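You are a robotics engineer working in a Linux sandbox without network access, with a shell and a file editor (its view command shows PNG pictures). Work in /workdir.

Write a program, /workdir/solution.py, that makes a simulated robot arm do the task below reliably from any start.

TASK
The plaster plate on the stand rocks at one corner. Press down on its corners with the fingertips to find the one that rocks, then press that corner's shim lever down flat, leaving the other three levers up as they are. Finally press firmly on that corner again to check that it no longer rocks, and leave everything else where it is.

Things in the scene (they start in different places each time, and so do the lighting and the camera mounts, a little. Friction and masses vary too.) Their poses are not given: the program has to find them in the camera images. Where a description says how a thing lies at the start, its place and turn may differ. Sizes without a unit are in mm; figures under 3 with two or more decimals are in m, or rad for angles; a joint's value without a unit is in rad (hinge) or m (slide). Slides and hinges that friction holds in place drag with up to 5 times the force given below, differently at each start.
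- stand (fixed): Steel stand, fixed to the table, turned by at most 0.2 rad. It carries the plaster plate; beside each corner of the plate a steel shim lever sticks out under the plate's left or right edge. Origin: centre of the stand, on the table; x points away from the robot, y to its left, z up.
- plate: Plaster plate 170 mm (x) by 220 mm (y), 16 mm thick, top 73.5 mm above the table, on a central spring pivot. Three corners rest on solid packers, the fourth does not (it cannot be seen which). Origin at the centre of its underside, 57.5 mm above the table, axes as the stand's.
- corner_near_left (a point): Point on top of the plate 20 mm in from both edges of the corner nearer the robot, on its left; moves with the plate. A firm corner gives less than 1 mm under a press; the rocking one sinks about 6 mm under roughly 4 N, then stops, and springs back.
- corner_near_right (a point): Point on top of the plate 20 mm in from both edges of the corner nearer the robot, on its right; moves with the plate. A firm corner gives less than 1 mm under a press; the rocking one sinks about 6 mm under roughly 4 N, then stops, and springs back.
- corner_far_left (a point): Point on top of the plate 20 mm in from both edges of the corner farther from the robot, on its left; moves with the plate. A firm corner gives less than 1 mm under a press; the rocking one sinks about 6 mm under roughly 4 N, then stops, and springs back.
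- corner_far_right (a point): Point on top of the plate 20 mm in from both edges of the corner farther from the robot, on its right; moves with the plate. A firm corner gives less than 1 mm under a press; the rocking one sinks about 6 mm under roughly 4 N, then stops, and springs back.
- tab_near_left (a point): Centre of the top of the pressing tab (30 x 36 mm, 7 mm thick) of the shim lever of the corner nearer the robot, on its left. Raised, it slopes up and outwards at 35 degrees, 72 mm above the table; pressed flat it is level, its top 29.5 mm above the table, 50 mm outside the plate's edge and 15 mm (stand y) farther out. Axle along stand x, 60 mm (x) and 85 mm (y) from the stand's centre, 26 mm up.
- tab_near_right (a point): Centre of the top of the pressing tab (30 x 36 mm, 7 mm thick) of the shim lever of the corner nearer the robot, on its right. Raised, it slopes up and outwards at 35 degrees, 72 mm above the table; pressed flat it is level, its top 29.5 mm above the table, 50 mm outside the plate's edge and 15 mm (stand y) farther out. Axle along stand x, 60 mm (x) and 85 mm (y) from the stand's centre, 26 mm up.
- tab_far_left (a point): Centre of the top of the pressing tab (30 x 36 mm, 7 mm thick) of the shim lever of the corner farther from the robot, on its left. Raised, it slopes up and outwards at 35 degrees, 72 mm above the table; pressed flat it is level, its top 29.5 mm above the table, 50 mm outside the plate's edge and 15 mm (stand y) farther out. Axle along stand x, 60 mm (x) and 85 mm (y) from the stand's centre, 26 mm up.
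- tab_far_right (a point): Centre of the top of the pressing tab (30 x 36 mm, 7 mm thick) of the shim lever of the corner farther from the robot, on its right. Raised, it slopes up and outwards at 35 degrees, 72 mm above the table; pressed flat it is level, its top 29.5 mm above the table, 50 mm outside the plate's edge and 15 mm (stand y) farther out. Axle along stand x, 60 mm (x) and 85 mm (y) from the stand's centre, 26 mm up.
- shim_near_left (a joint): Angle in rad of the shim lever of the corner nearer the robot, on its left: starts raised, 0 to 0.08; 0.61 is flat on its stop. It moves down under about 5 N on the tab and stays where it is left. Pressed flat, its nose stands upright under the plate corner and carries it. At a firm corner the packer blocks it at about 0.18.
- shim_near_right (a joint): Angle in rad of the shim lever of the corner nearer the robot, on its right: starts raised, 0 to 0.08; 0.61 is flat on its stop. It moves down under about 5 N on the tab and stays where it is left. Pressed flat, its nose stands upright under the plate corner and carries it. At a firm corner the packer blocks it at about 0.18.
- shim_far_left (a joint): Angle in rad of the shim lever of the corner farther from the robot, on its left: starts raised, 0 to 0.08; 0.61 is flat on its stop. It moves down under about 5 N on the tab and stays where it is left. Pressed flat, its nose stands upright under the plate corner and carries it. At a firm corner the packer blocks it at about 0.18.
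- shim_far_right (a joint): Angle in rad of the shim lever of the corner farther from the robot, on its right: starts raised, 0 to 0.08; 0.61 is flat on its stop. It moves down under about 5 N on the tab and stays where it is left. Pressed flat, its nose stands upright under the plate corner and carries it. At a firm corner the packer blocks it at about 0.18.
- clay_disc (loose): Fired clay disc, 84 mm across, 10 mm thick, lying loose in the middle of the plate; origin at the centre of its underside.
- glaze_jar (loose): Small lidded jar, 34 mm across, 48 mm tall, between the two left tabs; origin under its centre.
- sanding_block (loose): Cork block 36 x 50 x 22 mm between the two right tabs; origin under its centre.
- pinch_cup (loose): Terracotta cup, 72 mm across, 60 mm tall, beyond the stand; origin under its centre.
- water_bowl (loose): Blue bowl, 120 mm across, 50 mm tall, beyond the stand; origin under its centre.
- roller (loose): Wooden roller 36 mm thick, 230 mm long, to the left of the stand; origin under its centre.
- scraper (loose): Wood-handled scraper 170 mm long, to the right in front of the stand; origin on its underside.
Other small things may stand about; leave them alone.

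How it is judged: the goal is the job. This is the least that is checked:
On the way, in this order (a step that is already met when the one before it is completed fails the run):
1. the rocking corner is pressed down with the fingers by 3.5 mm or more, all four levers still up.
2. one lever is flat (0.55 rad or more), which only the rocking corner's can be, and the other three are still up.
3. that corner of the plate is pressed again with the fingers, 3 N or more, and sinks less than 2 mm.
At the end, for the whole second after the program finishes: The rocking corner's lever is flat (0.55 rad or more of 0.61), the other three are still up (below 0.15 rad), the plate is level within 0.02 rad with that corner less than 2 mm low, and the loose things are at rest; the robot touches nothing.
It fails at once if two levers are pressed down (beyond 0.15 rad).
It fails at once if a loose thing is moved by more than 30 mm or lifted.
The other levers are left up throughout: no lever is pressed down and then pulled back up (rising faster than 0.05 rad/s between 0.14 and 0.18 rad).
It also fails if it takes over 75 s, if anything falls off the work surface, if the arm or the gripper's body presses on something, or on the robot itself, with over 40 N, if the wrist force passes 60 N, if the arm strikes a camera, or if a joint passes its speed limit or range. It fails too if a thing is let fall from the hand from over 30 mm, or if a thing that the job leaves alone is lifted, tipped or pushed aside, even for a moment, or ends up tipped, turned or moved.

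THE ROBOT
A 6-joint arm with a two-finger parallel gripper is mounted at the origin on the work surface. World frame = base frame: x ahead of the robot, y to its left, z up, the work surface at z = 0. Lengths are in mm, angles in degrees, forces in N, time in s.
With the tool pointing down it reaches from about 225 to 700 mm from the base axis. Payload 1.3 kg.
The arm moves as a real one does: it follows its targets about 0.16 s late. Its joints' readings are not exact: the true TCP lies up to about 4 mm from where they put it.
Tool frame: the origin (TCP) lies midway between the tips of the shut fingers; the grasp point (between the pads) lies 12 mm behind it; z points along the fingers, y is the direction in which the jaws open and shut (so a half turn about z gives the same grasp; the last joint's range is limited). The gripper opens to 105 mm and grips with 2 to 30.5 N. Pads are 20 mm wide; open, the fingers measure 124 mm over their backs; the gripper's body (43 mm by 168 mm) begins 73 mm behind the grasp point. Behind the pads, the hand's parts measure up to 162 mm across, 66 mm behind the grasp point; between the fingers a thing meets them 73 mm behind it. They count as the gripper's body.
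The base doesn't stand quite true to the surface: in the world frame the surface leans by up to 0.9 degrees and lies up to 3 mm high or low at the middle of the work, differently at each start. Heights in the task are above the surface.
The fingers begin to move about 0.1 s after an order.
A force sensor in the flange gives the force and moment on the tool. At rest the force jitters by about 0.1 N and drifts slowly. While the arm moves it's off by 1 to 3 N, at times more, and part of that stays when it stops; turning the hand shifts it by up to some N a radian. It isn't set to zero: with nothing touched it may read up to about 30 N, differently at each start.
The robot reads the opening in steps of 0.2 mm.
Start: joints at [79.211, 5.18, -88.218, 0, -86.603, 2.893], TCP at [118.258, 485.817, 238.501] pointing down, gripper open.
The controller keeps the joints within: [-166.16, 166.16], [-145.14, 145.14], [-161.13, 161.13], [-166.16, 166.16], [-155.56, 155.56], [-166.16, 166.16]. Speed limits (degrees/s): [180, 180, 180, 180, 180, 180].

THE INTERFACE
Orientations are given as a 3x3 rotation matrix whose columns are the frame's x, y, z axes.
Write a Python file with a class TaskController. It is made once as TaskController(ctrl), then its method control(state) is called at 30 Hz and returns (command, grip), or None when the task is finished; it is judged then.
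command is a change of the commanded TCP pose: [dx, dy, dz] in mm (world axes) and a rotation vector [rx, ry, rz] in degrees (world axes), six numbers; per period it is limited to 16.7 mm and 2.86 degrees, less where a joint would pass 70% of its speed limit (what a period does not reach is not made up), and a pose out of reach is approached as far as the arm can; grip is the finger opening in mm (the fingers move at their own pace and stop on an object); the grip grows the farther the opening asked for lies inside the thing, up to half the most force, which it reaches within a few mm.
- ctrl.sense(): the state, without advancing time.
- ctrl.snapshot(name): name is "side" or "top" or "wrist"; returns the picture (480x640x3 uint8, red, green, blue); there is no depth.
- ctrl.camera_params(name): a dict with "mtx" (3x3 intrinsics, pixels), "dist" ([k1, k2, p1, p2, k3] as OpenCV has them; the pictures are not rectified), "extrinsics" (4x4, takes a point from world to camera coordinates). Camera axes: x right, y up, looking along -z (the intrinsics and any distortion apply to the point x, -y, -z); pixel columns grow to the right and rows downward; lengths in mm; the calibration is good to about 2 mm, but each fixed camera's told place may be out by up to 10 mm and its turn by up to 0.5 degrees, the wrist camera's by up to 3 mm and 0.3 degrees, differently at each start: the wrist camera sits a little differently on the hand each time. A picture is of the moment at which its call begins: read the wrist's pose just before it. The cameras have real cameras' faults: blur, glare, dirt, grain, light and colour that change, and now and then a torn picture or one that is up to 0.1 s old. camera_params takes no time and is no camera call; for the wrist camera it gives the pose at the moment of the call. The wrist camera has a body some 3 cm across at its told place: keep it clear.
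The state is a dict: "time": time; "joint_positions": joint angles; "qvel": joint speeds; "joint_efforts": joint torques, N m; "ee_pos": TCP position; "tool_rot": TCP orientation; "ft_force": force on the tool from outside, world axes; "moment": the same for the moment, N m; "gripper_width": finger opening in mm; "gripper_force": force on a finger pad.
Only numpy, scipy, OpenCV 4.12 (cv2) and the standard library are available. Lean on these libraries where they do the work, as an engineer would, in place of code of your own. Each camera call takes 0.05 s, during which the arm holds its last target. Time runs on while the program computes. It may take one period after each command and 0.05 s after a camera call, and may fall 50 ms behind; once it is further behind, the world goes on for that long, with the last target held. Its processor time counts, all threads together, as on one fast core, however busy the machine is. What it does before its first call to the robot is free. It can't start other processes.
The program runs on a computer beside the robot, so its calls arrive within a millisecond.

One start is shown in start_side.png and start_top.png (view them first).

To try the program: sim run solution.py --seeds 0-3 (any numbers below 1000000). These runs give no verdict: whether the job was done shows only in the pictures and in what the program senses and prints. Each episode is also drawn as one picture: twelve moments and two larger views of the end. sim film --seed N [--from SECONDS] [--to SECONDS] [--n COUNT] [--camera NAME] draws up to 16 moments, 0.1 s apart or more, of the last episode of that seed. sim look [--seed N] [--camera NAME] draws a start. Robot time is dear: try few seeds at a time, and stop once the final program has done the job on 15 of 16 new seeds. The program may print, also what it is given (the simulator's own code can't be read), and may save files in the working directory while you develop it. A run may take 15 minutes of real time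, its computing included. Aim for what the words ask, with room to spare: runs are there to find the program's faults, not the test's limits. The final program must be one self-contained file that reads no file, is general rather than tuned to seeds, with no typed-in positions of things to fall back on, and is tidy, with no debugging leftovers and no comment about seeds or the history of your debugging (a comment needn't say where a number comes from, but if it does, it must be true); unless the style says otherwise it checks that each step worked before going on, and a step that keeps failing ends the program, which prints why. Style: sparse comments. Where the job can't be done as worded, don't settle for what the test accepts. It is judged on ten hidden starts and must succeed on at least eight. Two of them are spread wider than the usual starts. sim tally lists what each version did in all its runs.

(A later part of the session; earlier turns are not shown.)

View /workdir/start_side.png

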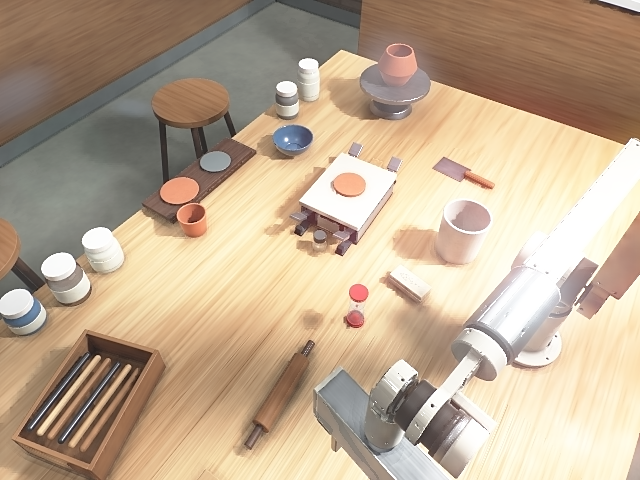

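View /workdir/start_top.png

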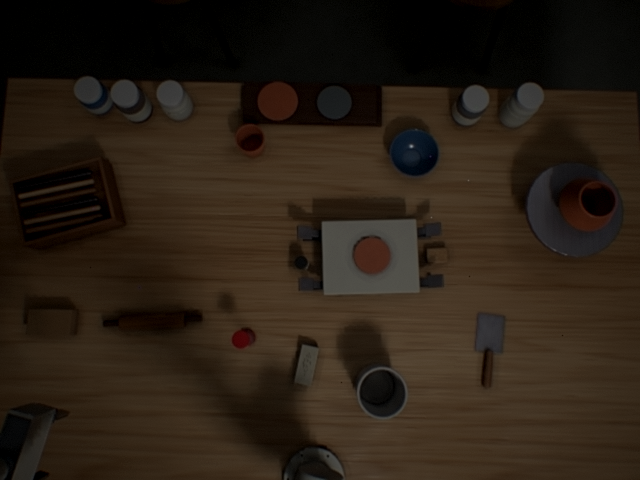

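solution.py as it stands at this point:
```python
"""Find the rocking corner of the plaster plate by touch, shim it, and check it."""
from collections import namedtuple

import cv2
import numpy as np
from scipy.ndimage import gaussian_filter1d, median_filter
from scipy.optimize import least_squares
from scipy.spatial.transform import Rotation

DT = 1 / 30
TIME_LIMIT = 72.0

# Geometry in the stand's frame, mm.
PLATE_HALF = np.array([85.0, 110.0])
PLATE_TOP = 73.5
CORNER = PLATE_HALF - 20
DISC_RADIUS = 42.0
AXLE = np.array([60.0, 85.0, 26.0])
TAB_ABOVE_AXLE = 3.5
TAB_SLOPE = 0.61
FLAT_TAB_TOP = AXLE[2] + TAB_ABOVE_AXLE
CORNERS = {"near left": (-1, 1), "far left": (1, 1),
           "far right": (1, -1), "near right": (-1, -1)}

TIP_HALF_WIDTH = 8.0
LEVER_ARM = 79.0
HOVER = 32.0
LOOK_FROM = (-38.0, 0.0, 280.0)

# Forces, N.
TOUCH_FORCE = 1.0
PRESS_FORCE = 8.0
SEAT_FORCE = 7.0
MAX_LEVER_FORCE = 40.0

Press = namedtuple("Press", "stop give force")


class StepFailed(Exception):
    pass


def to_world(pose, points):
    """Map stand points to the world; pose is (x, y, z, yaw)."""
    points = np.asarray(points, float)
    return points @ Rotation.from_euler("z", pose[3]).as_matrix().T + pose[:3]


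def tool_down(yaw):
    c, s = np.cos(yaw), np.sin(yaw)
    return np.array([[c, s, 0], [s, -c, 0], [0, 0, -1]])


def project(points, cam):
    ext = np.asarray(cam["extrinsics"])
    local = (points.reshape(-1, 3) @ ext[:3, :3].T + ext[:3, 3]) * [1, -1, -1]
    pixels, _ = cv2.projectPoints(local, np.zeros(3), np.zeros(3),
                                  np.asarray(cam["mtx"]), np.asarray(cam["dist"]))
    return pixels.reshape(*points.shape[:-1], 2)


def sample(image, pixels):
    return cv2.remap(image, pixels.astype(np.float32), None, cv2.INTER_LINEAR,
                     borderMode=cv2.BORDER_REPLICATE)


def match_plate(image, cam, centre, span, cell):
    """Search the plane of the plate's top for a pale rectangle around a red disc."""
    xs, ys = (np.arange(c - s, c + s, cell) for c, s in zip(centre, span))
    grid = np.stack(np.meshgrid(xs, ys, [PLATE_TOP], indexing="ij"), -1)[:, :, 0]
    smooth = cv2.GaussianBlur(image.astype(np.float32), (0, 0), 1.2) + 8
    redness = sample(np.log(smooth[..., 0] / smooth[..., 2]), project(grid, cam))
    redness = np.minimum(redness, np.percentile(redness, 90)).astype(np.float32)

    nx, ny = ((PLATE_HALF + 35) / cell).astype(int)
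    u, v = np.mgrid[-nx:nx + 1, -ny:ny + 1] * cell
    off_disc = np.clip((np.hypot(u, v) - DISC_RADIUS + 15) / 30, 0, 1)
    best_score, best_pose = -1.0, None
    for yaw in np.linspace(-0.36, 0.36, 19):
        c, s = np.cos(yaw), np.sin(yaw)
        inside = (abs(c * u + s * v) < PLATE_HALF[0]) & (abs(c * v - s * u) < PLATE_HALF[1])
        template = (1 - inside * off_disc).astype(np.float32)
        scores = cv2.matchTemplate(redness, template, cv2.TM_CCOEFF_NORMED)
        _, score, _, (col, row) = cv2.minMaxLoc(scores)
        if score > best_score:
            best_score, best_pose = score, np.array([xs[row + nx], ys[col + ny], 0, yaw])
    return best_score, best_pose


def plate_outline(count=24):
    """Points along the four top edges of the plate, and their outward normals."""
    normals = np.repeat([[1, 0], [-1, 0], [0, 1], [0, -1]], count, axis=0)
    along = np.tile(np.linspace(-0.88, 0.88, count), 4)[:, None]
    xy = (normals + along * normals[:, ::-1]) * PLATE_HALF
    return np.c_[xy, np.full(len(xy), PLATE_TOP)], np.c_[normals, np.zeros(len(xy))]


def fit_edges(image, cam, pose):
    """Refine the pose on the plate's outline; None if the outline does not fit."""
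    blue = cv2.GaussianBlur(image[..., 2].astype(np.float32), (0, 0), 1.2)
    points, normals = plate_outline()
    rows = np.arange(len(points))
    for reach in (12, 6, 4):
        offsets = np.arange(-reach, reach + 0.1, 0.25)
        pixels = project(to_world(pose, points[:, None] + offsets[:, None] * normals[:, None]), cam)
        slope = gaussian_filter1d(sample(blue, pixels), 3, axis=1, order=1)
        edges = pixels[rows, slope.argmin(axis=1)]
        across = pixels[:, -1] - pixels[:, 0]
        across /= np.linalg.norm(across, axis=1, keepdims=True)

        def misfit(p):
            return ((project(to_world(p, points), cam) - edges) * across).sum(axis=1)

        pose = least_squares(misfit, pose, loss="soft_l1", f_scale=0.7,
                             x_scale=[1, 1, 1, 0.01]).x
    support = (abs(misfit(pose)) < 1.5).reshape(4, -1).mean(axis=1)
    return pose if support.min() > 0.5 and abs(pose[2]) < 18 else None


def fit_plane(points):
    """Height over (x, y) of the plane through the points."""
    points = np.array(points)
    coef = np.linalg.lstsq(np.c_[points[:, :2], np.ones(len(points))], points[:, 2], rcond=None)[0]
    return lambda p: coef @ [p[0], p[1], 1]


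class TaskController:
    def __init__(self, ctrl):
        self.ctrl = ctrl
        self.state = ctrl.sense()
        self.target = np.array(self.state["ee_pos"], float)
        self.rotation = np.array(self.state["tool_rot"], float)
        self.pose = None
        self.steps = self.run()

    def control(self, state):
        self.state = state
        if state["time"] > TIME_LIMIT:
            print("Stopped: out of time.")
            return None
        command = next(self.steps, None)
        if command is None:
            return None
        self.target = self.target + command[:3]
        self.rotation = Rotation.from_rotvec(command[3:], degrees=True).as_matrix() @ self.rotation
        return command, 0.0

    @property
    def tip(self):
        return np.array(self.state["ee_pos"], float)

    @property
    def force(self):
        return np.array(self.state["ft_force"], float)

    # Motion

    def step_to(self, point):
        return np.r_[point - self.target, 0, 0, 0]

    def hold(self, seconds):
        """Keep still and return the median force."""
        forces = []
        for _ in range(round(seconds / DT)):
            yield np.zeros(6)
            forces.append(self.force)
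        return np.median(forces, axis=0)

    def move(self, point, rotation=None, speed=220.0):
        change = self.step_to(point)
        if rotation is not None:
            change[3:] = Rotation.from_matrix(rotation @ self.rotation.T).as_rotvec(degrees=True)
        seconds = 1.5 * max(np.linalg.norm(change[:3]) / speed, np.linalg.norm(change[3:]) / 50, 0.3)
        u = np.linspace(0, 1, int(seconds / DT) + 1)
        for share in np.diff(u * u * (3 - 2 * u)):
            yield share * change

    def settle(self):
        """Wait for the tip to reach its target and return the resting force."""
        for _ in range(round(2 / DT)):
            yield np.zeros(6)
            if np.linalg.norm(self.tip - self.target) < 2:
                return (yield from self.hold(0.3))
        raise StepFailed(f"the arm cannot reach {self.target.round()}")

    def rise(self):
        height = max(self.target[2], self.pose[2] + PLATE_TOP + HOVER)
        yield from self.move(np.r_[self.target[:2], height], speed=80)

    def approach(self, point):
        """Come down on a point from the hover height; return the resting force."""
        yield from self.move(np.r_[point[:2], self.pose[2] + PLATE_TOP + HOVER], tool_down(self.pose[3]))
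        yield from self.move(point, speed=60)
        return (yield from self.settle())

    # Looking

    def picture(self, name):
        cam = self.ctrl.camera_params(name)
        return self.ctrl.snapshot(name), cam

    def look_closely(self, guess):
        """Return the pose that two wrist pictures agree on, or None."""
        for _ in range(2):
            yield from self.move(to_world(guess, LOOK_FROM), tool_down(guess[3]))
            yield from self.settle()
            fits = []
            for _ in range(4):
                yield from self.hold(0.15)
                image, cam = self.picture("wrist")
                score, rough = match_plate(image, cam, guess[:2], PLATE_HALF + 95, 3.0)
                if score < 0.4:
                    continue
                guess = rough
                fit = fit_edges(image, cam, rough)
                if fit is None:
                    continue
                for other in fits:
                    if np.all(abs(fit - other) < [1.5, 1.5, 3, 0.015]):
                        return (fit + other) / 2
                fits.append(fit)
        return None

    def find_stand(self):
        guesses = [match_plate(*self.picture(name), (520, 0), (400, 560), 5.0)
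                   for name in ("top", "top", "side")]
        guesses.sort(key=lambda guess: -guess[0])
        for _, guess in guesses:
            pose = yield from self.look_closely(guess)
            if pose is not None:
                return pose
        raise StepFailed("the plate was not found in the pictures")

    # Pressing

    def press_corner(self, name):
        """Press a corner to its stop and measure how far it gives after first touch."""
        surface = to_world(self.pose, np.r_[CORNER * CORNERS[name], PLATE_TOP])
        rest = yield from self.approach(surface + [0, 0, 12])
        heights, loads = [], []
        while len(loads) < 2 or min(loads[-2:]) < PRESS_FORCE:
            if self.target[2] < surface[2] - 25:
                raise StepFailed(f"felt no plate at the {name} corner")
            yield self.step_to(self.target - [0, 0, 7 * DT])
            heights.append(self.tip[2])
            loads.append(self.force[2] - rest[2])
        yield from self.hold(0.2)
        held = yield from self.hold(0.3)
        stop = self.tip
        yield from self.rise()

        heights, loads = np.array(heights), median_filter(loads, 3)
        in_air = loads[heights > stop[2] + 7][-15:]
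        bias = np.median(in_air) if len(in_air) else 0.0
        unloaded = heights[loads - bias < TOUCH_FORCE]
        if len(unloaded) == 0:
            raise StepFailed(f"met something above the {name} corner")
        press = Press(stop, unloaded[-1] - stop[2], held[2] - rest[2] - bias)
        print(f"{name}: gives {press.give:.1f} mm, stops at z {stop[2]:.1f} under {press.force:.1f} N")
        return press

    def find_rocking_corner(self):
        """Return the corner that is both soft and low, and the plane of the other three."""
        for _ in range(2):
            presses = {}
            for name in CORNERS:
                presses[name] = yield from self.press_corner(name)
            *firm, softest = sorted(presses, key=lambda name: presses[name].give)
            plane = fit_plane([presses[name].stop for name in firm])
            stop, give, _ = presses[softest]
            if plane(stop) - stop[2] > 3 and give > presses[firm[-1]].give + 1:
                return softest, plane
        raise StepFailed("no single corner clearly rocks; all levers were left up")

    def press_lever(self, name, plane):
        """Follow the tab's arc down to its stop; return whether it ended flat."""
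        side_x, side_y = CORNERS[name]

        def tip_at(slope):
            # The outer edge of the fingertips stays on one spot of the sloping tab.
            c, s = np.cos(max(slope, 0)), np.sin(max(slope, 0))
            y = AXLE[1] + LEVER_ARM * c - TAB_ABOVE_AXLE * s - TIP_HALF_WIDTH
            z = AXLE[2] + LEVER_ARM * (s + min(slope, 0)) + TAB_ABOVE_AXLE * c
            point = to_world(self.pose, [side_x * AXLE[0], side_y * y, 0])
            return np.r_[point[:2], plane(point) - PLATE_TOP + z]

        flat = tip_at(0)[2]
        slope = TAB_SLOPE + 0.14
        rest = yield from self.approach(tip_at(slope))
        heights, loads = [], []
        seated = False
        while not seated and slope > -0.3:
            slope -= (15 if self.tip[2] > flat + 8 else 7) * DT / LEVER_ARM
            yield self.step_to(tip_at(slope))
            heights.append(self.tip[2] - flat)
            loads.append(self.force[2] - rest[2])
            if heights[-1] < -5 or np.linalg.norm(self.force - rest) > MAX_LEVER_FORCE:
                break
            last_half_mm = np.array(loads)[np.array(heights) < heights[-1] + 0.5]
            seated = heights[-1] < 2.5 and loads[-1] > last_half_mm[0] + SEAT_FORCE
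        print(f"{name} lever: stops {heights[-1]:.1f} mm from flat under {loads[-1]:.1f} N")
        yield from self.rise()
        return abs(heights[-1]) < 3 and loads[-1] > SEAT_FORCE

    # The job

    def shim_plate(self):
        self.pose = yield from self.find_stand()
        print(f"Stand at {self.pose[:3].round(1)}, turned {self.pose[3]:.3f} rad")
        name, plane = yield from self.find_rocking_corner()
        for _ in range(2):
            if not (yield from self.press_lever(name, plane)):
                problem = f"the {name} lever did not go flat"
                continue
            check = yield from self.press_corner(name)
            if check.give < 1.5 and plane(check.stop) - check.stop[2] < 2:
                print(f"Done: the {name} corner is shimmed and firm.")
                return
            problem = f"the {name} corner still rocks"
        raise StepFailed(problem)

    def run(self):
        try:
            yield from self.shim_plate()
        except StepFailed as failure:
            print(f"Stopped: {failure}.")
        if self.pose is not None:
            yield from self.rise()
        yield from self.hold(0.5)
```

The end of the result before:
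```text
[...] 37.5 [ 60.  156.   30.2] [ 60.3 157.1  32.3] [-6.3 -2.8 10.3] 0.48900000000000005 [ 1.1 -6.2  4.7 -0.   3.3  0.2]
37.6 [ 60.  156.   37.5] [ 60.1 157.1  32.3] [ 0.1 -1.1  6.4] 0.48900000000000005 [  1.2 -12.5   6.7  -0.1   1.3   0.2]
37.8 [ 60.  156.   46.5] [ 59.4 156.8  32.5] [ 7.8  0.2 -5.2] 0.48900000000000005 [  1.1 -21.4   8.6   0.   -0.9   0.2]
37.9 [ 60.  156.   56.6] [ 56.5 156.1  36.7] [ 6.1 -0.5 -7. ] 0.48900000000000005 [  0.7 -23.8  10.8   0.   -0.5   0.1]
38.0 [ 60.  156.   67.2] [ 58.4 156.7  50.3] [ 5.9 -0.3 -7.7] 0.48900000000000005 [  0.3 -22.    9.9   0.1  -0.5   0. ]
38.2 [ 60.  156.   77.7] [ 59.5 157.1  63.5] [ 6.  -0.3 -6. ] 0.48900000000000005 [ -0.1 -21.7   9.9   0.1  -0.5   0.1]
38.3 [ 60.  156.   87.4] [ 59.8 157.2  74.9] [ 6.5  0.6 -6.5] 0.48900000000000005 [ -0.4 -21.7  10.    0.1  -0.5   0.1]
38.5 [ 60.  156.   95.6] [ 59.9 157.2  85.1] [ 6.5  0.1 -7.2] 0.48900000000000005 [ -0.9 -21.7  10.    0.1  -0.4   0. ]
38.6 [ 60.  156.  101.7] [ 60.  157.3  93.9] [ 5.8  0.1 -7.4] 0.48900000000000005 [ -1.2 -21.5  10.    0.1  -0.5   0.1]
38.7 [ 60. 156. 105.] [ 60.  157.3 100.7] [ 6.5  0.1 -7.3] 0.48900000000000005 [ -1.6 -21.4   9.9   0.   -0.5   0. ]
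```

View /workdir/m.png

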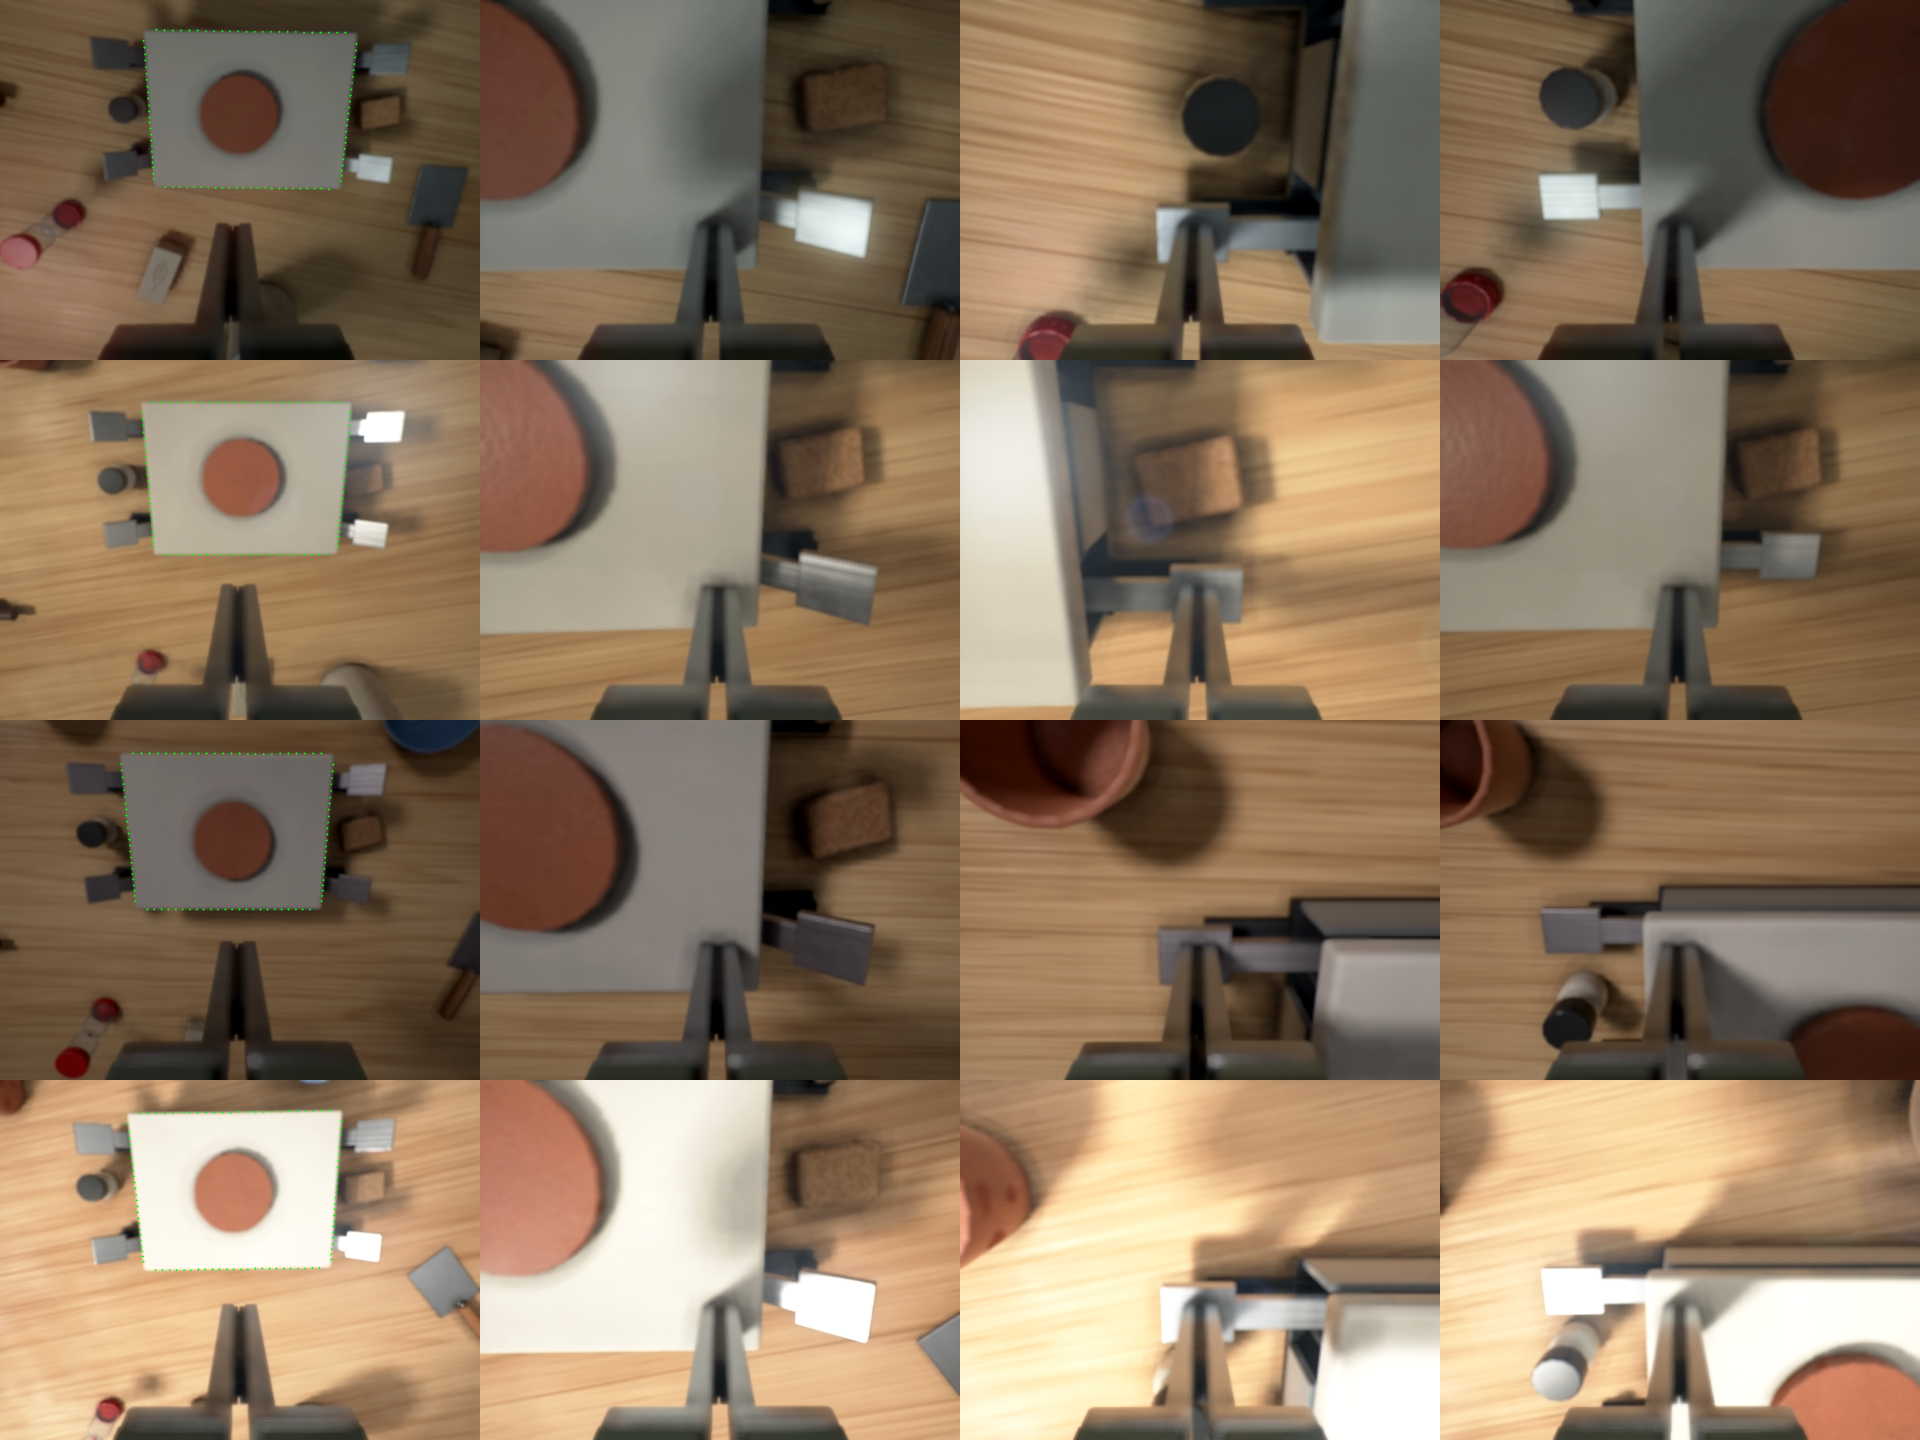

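```bash
cd /workdir; cat solution.py > p2.py; cat >> p2.py <<'E'
_B=TaskController
class TaskController(_B):
    def run(s):
        a=1.2
        for r,z in((660,280),(700,280),(720,170),(750,120),(775,120)):
            yield from s.move(np.array([r*np.cos(a),r*np.sin(a),z]),tool_down(a)); yield from s.hold(.5)
            print(r,z,(s.tip-s.target).round(1),s.state['joint_positions'].round(),s.state['tool_rot'][:,2].round(3))
E
sim run p2.py --seeds 1
python3 - <<'E'
import pickle,numpy as np,cv2
from solution import *
D=pickle.load(open('d/p0.pk','rb'))
for nm,a,b in(('hourglass',(237,344),(358,293)),('pot',(378,396),(465,218))):
    f=lambda P:np.r_[project(P[None],D['top'][1])[0]-a,project(P[None],D['side'][1])[0]-b]
    r=least_squares(f,[300.,0,50]);print(nm,r.x,r.fun)
cv2.imwrite('m.png',np.hstack([D['top'][0],D['side'][0]])[...,::-1])
E
```

View /workdir/m.png

```text
seed 1: ran (7.07 s)
  peaks (forces smoothed over 0.04 s; joint_speed as a share of its limit): {'wrist_N': 0.84, 'joint_speed': 0.33}
  printed:
    660 280 [-0.3 -0.   0.7] [ 71.  36. -44.   0. -99.   2.] [ 0.     0.001 -1.   ]
    700 280 [-0.1 -0.1  0.6] [  71.   48.  -27.    0. -105.    2.] [ 0.     0.001 -1.   ]
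    720 170 [0.1 0.2 1. ] [ 71.  49. -39.  -0. -92.   2.] [ 0.001  0.002 -1.   ]
    750 120 [ 0.1 -0.1  0.8] [ 71.  58. -31.  -0. -91.   2.] [ 0.     0.001 -1.   ]
    775 120 [0.  0.1 0.6] [ 71.  70. -12.  -0. -98.   2.] [ 0.001  0.001 -1.   ]
seed 1 drawn, picture: /workdir/pics/film_7_1.png
1 run
hourglass [308.52570254 171.73635781 125.99592142] [ 0.57280843  1.30414266 -1.32283925 -0.16944026]
pot [ 208.80719432 -125.91801982  140.17757846] [ 0.10311513  0.290243   -0.32050353 -0.02313648]
```

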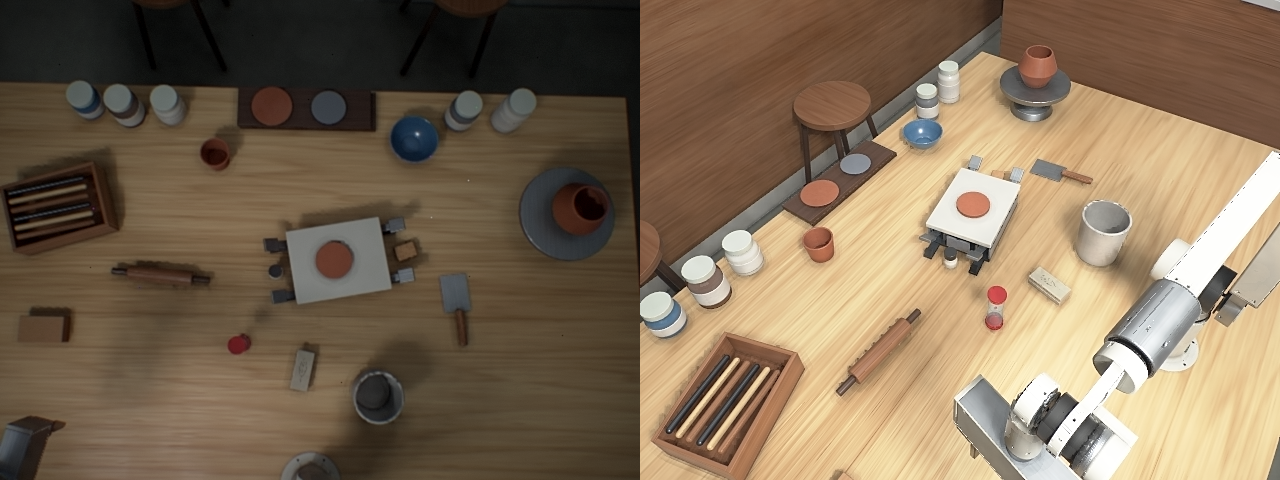

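```bash
cd /workdir; python3 - <<'E'
s=open('solution.py').read()
def r(a,b):
    global s
    assert s.count(a)==1,a
    s=s.replace(a,b)
r('''        if state["time"] > TIME_LIMIT:
            print("Stopped: out of time.")
            return None
        command = next(self.steps, None)
''','''        if state["time"] > self.deadline:
            self.deadline = np.inf
            command = self.steps.throw(StepFailed("out of time"))
        else:
            command = next(self.steps, None)
''')
r('''        self.pose = None
''','''        self.pose = None
        self.deadline = TIME_LIMIT
''')
r("TIME_LIMIT = 72.0","TIME_LIMIT = 71.0")
r('''            if np.linalg.norm(self.tip - self.target) < 2:
''','''            if np.linalg.norm(self.tip - self.target) < 4:
                yield from self.hold(0.15)
''')
r("surface + [0, 0, 12]","surface + [0, 0, 15]")
r("HOVER = 32.0","HOVER = 35.0")
r("slope > -0.3:","slope > -0.35:")
r('''                print(f"Done: the {name} corner is shimmed and firm.")
                return
''','''                return name
''')
r('''            yield from self.shim_plate()
        except StepFailed as failure:
            print(f"Stopped: {failure}.")
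        if self.pose is not None:
            yield from self.rise()
        yield from self.hold(0.5)
''','''            name = yield from self.shim_plate()
            print(f"Done: the {name} corner is shimmed and firm.")
        except StepFailed as failure:
            print(f"Stopped: {failure}.")
        self.deadline = np.inf
        if self.pose is not None:
            yield from self.rise()
            yield from self.move(to_world(self.pose, LOOK_FROM))
        yield from self.hold(0.3)
''')
r("TIME_LIMIT = 71.0","TIME_LIMIT = 70.0")
open('solution.py','w').write(s)
E
sim run solution.py --seeds 100-107
```

```text
seed 100: ran (48.26 s, 0.34 s of it while the program computed)
  peaks (forces smoothed over 0.04 s; joint_speed as a share of its limit): {'wrist_N': 20.68, 'joint_speed': 0.26}
  printed:
    Stand at [567.9 -85.5  -5.1], turned -0.181 rad
    near left: gives 0.2 mm, stops at z 71.3 under 11.7 N
    far left: gives 4.2 mm, stops at z 65.3 under 10.7 N
    far right: gives 0.2 mm, stops at z 70.8 under 11.0 N
    near right: gives 0.3 mm, stops at z 71.7 under 12.0 N
    far left lever: stops -0.2 mm from flat under 15.7 N
    far left: gives 0.3 mm, stops at z 69.7 under 11.2 N
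    Done: the far left corner is shimmed and firm.
seed 101: ran (46.63 s, 0.11 s of it while the program computed)
  peaks (forces smoothed over 0.04 s; joint_speed as a share of its limit): {'wrist_N': 25.46, 'joint_speed': 0.23}
  printed:
    Stand at [498.3  24.1  -7.3], turned 0.045 rad
    near left: gives 0.2 mm, stops at z 67.4 under 12.4 N
    far left: gives 4.4 mm, stops at z 64.1 under 12.3 N
    far right: gives 0.1 mm, stops at z 70.5 under 11.3 N
    near right: gives 0.3 mm, stops at z 68.5 under 13.0 N
    far left lever: stops -0.1 mm from flat under 20.4 N
    far left: gives 0.3 mm, stops at z 68.6 under 11.5 N
    Done: the far left corner is shimmed and firm.
seed 102: ran (44.35 s, 0.3 s of it while the program computed)
  peaks (forces smoothed over 0.04 s; joint_speed as a share of its limit): {'wrist_N': 23.92, 'joint_speed': 0.29}
  printed:
    Stand at [604.9 -87.3 -11.1], turned -0.075 rad
    near left: gives 0.2 mm, stops at z 69.9 under 11.7 N
    far left: gives 0.3 mm, stops at z 70.1 under 11.0 N
    far right: gives 3.3 mm, stops at z 63.8 under 10.5 N
    near right: gives 0.1 mm, stops at z 68.4 under 10.9 N
    far right lever: stops -0.2 mm from flat under 16.9 N
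    far right: gives 0.3 mm, stops at z 67.8 under 10.3 N
    Done: the far right corner is shimmed and firm.
seed 103: ran (46.02 s)
  peaks (forces smoothed over 0.04 s; joint_speed as a share of its limit): {'wrist_N': 15.69, 'joint_speed': 0.27}
  printed:
    Stand at [ 548.4 -118.3   -7.9], turned 0.147 rad
    near left: gives 0.3 mm, stops at z 68.6 under 13.1 N
    far left: gives 0.1 mm, stops at z 69.7 under 11.6 N
    far right: gives 3.3 mm, stops at z 65.1 under 10.6 N
    near right: gives 0.1 mm, stops at z 68.7 under 11.7 N
    far right lever: stops -0.2 mm from flat under 11.7 N
    far right: gives 0.3 mm, stops at z 69.0 under 11.0 N
    Done: the far right corner is shimmed and firm.
seed 104: ran (44.42 s)
  peaks (forces smoothed over 0.04 s; joint_speed as a share of its limit): {'wrist_N': 19.52, 'joint_speed': 0.23}
  printed:
    Stand at [526.7  82.9  -4.6], turned -0.144 rad
    near left: gives 4.4 mm, stops at z 67.2 under 11.9 N
    far left: gives 0.3 mm, stops at z 71.9 under 11.5 N
    far right: gives 0.3 mm, stops at z 70.7 under 11.6 N
    near right: gives 0.2 mm, stops at z 71.5 under 12.6 N
    near left lever: stops 0.1 mm from flat under 14.1 N
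    near left: gives 0.4 mm, stops at z 71.9 under 11.2 N
    Done: the near left corner is shimmed and firm.
seed 105: ran (47.42 s, 0.47 s of it while the program computed)
  peaks (forces smoothed over 0.04 s; joint_speed as a share of its limit): {'wrist_N': 25.33, 'joint_speed': 0.26}
  printed:
    Stand at [576.5 -42.9  -1.3], turned 0.011 rad
    near left: gives 3.9 mm, stops at z 69.3 under 11.7 N
    far left: gives 0.3 mm, stops at z 73.9 under 11.3 N
    far right: gives 0.3 mm, stops at z 74.0 under 11.5 N
    near right: gives 0.2 mm, stops at z 74.8 under 11.6 N
    near left lever: stops -0.1 mm from flat under 20.0 N
    near left: gives 0.4 mm, stops at z 73.8 under 11.7 N
    Done: the near left corner is shimmed and firm.
seed 106: ran (45.94 s, 0.16 s of it while the program computed)
  peaks (forces smoothed over 0.04 s; joint_speed as a share of its limit): {'wrist_N': 27.82, 'joint_speed': 0.25}
  printed:
    Stand at [555.6 -51.8  -5.2], turned -0.011 rad
    near left: gives 0.1 mm, stops at z 71.2 under 12.1 N
    far left: gives 0.1 mm, stops at z 72.6 under 11.2 N
    far right: gives 3.1 mm, stops at z 66.2 under 10.8 N
    near right: gives 0.2 mm, stops at z 69.7 under 11.9 N
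    far right lever: stops -0.2 mm from flat under 19.6 N
    far right: gives 0.4 mm, stops at z 70.3 under 11.0 N
    Done: the far right corner is shimmed and firm.
seed 107: ran (44.45 s)
  peaks (forces smoothed over 0.04 s; joint_speed as a share of its limit): {'wrist_N': 19.66, 'joint_speed': 0.24}
  printed:
    Stand at [542.6 -17.7  -6.7], turned 0.102 rad
    near left: gives 0.2 mm, stops at z 71.4 under 12.1 N
    far left: gives 4.1 mm, stops at z 65.6 under 10.9 N
    far right: gives 0.1 mm, stops at z 71.6 under 11.4 N
    near right: gives 0.3 mm, stops at z 72.1 under 11.8 N
    far left lever: stops -0.0 mm from flat under 15.2 N
    far left: gives 0.4 mm, stops at z 70.1 under 11.0 N
    Done: the far left corner is shimmed and firm.
seed 100 drawn, picture: /workdir/pics/film_15_100.png
seed 101 drawn, picture: /workdir/pics/film_15_101.png
seed 102 drawn, picture: /workdir/pics/film_15_102.png
seed 103 drawn, picture: /workdir/pics/film_15_103.png
seed 104 drawn, picture: /workdir/pics/film_15_104.png
seed 105 drawn, picture: /workdir/pics/film_15_105.png
seed 106 drawn, picture: /workdir/pics/film_15_106.png
seed 107 drawn, picture: /workdir/pics/film_15_107.png
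8 run
```

```bash
cd /workdir; sim run solution.py --seeds 108-115 | grep -v drawn; python3 - <<'E'
import cv2,numpy as np,glob
a=[]
for s in range(100,116):
    im=cv2.imread(glob.glob(f'pics/film_*_{s}.png')[0])[675:1025,:600]
    im=cv2.resize((255*(im/255.)**.7).astype('uint8'),(480,280)); cv2.putText(im,str(s),(400,270),0,.8,(0,255,0),2); a.append(im)
cv2.imwrite('m.png',np.vstack([np.hstack(a[i:i+4]) for i in range(0,16,4)]))
E
```

View /workdir/m.png

```text
seed 108: ran (42.58 s)
  peaks (forces smoothed over 0.04 s; joint_speed as a share of its limit): {'wrist_N': 27.11, 'joint_speed': 0.24}
  printed:
    Stand at [530.6 -24.9  -5. ], turned -0.058 rad
    near left: gives 0.2 mm, stops at z 73.4 under 12.4 N
    far left: gives 0.3 mm, stops at z 75.2 under 11.5 N
    far right: gives 0.1 mm, stops at z 73.9 under 10.8 N
    near right: gives 4.4 mm, stops at z 66.9 under 12.4 N
    near right lever: stops -0.1 mm from flat under 21.5 N
    near right: gives 0.7 mm, stops at z 71.3 under 12.5 N
    Done: the near right corner is shimmed and firm.
seed 109: ran (46.72 s)
  peaks (forces smoothed over 0.04 s; joint_speed as a share of its limit): {'wrist_N': 27.97, 'joint_speed': 0.22}
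  printed:
    Stand at [478.2 -68.2  -1.8], turned -0.067 rad
    near left: gives 0.2 mm, stops at z 73.2 under 12.1 N
    far left: gives 3.4 mm, stops at z 69.2 under 11.0 N
    far right: gives 0.2 mm, stops at z 76.7 under 11.2 N
    near right: gives 0.2 mm, stops at z 75.5 under 13.1 N
    far left lever: stops -0.2 mm from flat under 22.6 N
    far left: gives 0.4 mm, stops at z 73.5 under 11.5 N
    Done: the far left corner is shimmed and firm.
seed 110: ran (46.68 s, 0.26 s of it while the program computed)
  peaks (forces smoothed over 0.04 s; joint_speed as a share of its limit): {'wrist_N': 23.64, 'joint_speed': 0.22}
  printed:
    Stand at [496.2 111.3  -3.9], turned 0.005 rad
    near left: gives 0.2 mm, stops at z 71.2 under 12.8 N
    far left: gives 4.0 mm, stops at z 68.1 under 11.5 N
    far right: gives 0.2 mm, stops at z 72.3 under 11.5 N
    near right: gives 0.2 mm, stops at z 70.4 under 13.2 N
    far left lever: stops -0.1 mm from flat under 16.6 N
    far left: gives 0.4 mm, stops at z 72.2 under 11.3 N
    Done: the far left corner is shimmed and firm.
seed 111: ran (45.52 s, 0.3 s of it while the program computed)
  peaks (forces smoothed over 0.04 s; joint_speed as a share of its limit): {'wrist_N': 22.68, 'joint_speed': 0.24}
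  printed:
    Stand at [ 549.5 -135.5   -1.4], turned 0.072 rad
    near left: gives 0.2 mm, stops at z 74.2 under 12.0 N
    far left: gives 0.3 mm, stops at z 74.1 under 11.2 N
    far right: gives 0.3 mm, stops at z 75.3 under 10.8 N
    near right: gives 4.7 mm, stops at z 70.1 under 11.8 N
    near right lever: stops 0.0 mm from flat under 16.0 N
    near right: gives 0.4 mm, stops at z 74.6 under 11.5 N
    Done: the near right corner is shimmed and firm.
seed 112: ran (45.5 s, 0.15 s of it while the program computed)
  peaks (forces smoothed over 0.04 s; joint_speed as a share of its limit): {'wrist_N': 19.2, 'joint_speed': 0.27}
  printed:
    Stand at [586.4 111.2  -6.5], turned -0.186 rad
    near left: gives 0.1 mm, stops at z 67.8 under 11.9 N
    far left: gives 0.1 mm, stops at z 69.2 under 11.0 N
    far right: gives 0.2 mm, stops at z 70.1 under 11.4 N
    near right: gives 4.3 mm, stops at z 63.4 under 12.5 N
    near right lever: stops -0.0 mm from flat under 15.1 N
    near right: gives 0.4 mm, stops at z 67.8 under 11.3 N
    Done: the near right corner is shimmed and firm.
seed 113: ran (46.8 s, 0.05 s of it while the program computed)
  peaks (forces smoothed over 0.04 s; joint_speed as a share of its limit): {'wrist_N': 25.95, 'joint_speed': 0.25}
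  printed:
    Stand at [ 513.5 -147.7   -3.8], turned 0.049 rad
    near left: gives 0.3 mm, stops at z 73.8 under 13.3 N
    far left: gives 0.3 mm, stops at z 73.7 under 11.7 N
    far right: gives 4.2 mm, stops at z 67.7 under 10.6 N
    near right: gives 0.2 mm, stops at z 73.1 under 11.7 N
    far right lever: stops -0.3 mm from flat under 19.2 N
    far right: gives 0.4 mm, stops at z 72.1 under 10.8 N
    Done: the far right corner is shimmed and firm.
seed 114: ran (43.38 s, 0.27 s of it while the program computed)
  peaks (forces smoothed over 0.04 s; joint_speed as a share of its limit): {'wrist_N': 24.8, 'joint_speed': 0.25}
  printed:
    Stand at [565.9  32.8  -8.5], turned 0.088 rad
    near left: gives 0.3 mm, stops at z 68.7 under 12.6 N
    far left: gives 0.1 mm, stops at z 69.7 under 11.0 N
    far right: gives 3.3 mm, stops at z 66.3 under 10.5 N
    near right: gives 0.2 mm, stops at z 70.5 under 11.8 N
    far right lever: stops -0.1 mm from flat under 19.0 N
    far right: gives 0.3 mm, stops at z 70.7 under 11.0 N
    Done: the far right corner is shimmed and firm.
seed 115: ran (42.97 s, 0.05 s of it while the program computed)
  peaks (forces smoothed over 0.04 s; joint_speed as a share of its limit): {'wrist_N': 24.21, 'joint_speed': 0.3}
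  printed:
    Stand at [622.1  81.9  -9.4], turned 0.132 rad
    near left: gives 4.4 mm, stops at z 64.8 under 11.7 N
    far left: gives 0.3 mm, stops at z 69.4 under 10.9 N
    far right: gives 0.2 mm, stops at z 70.0 under 10.9 N
    near right: gives 0.2 mm, stops at z 70.6 under 11.7 N
    near left lever: stops -0.1 mm from flat under 18.8 N
    near left: gives 0.3 mm, stops at z 69.2 under 11.5 N
    Done: the near left corner is shimmed and firm.
8 run
```

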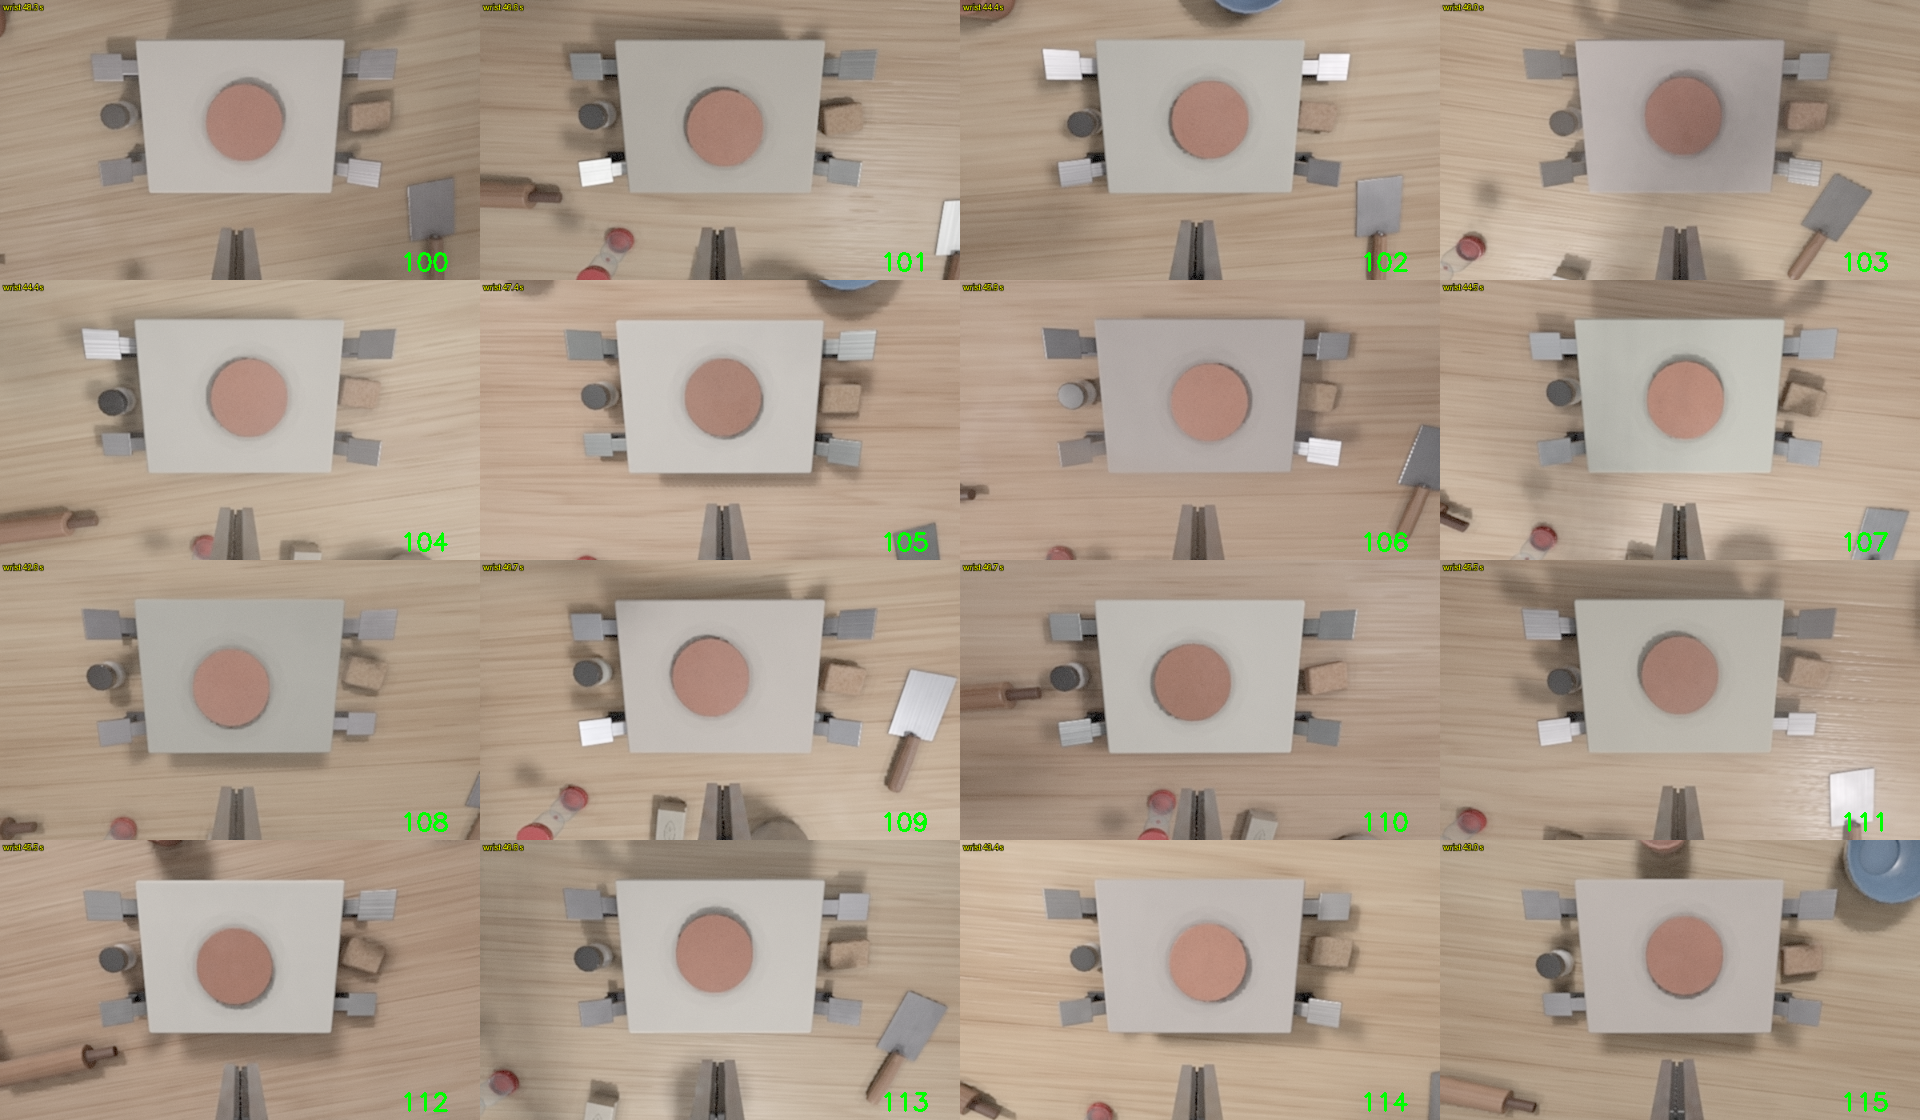

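```bash
cd /workdir; rm -rf d dev.py devtail.py p0.py p1.py p2.py t1.py v1.py v2.py m.png __pycache__; sim tally; grep -n '#\|^import\|^from\|open(' solution.py; ls
```

```text
version 1, p0.py: 1 runs, on seeds 1; peak wrist force 0 N, highest fall 0 mm, largest shift of a thing to be left alone 0 mm
version 2, p1.py: 1 runs, on seeds 5; peak wrist force 14 N, highest fall 0 mm, largest shift of a thing to be left alone 0 mm
version 3, dev.py: 4 runs, on seeds 0-3; peak wrist force 21 N, highest fall 0 mm, largest shift of a thing to be left alone 0 mm
version 4, p2.py: 1 runs, on seeds 1; peak wrist force 1 N, highest fall 0 mm, largest shift of a thing to be left alone 0 mm
version 5, solution.py as it stands: 16 runs, on seeds 100-115; peak wrist force 28 N, highest fall 0 mm, largest shift of a thing to be left alone 0 mm
2:from collections import namedtuple
4:import cv2
5:import numpy as np
6:from scipy.ndimage import gaussian_filter1d, median_filter
7:from scipy.optimize import least_squares
8:from scipy.spatial.transform import Rotation
13:# Geometry in the stand's frame, mm.
30:# Forces, N.
158:    # Motion
199:    # Looking
237:    # Pressing
283:            # The outer edge of the fingertips stays on one spot of the sloping tab.
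308:    # The job
pics
solution.py
start_side.png
start_top.png
```

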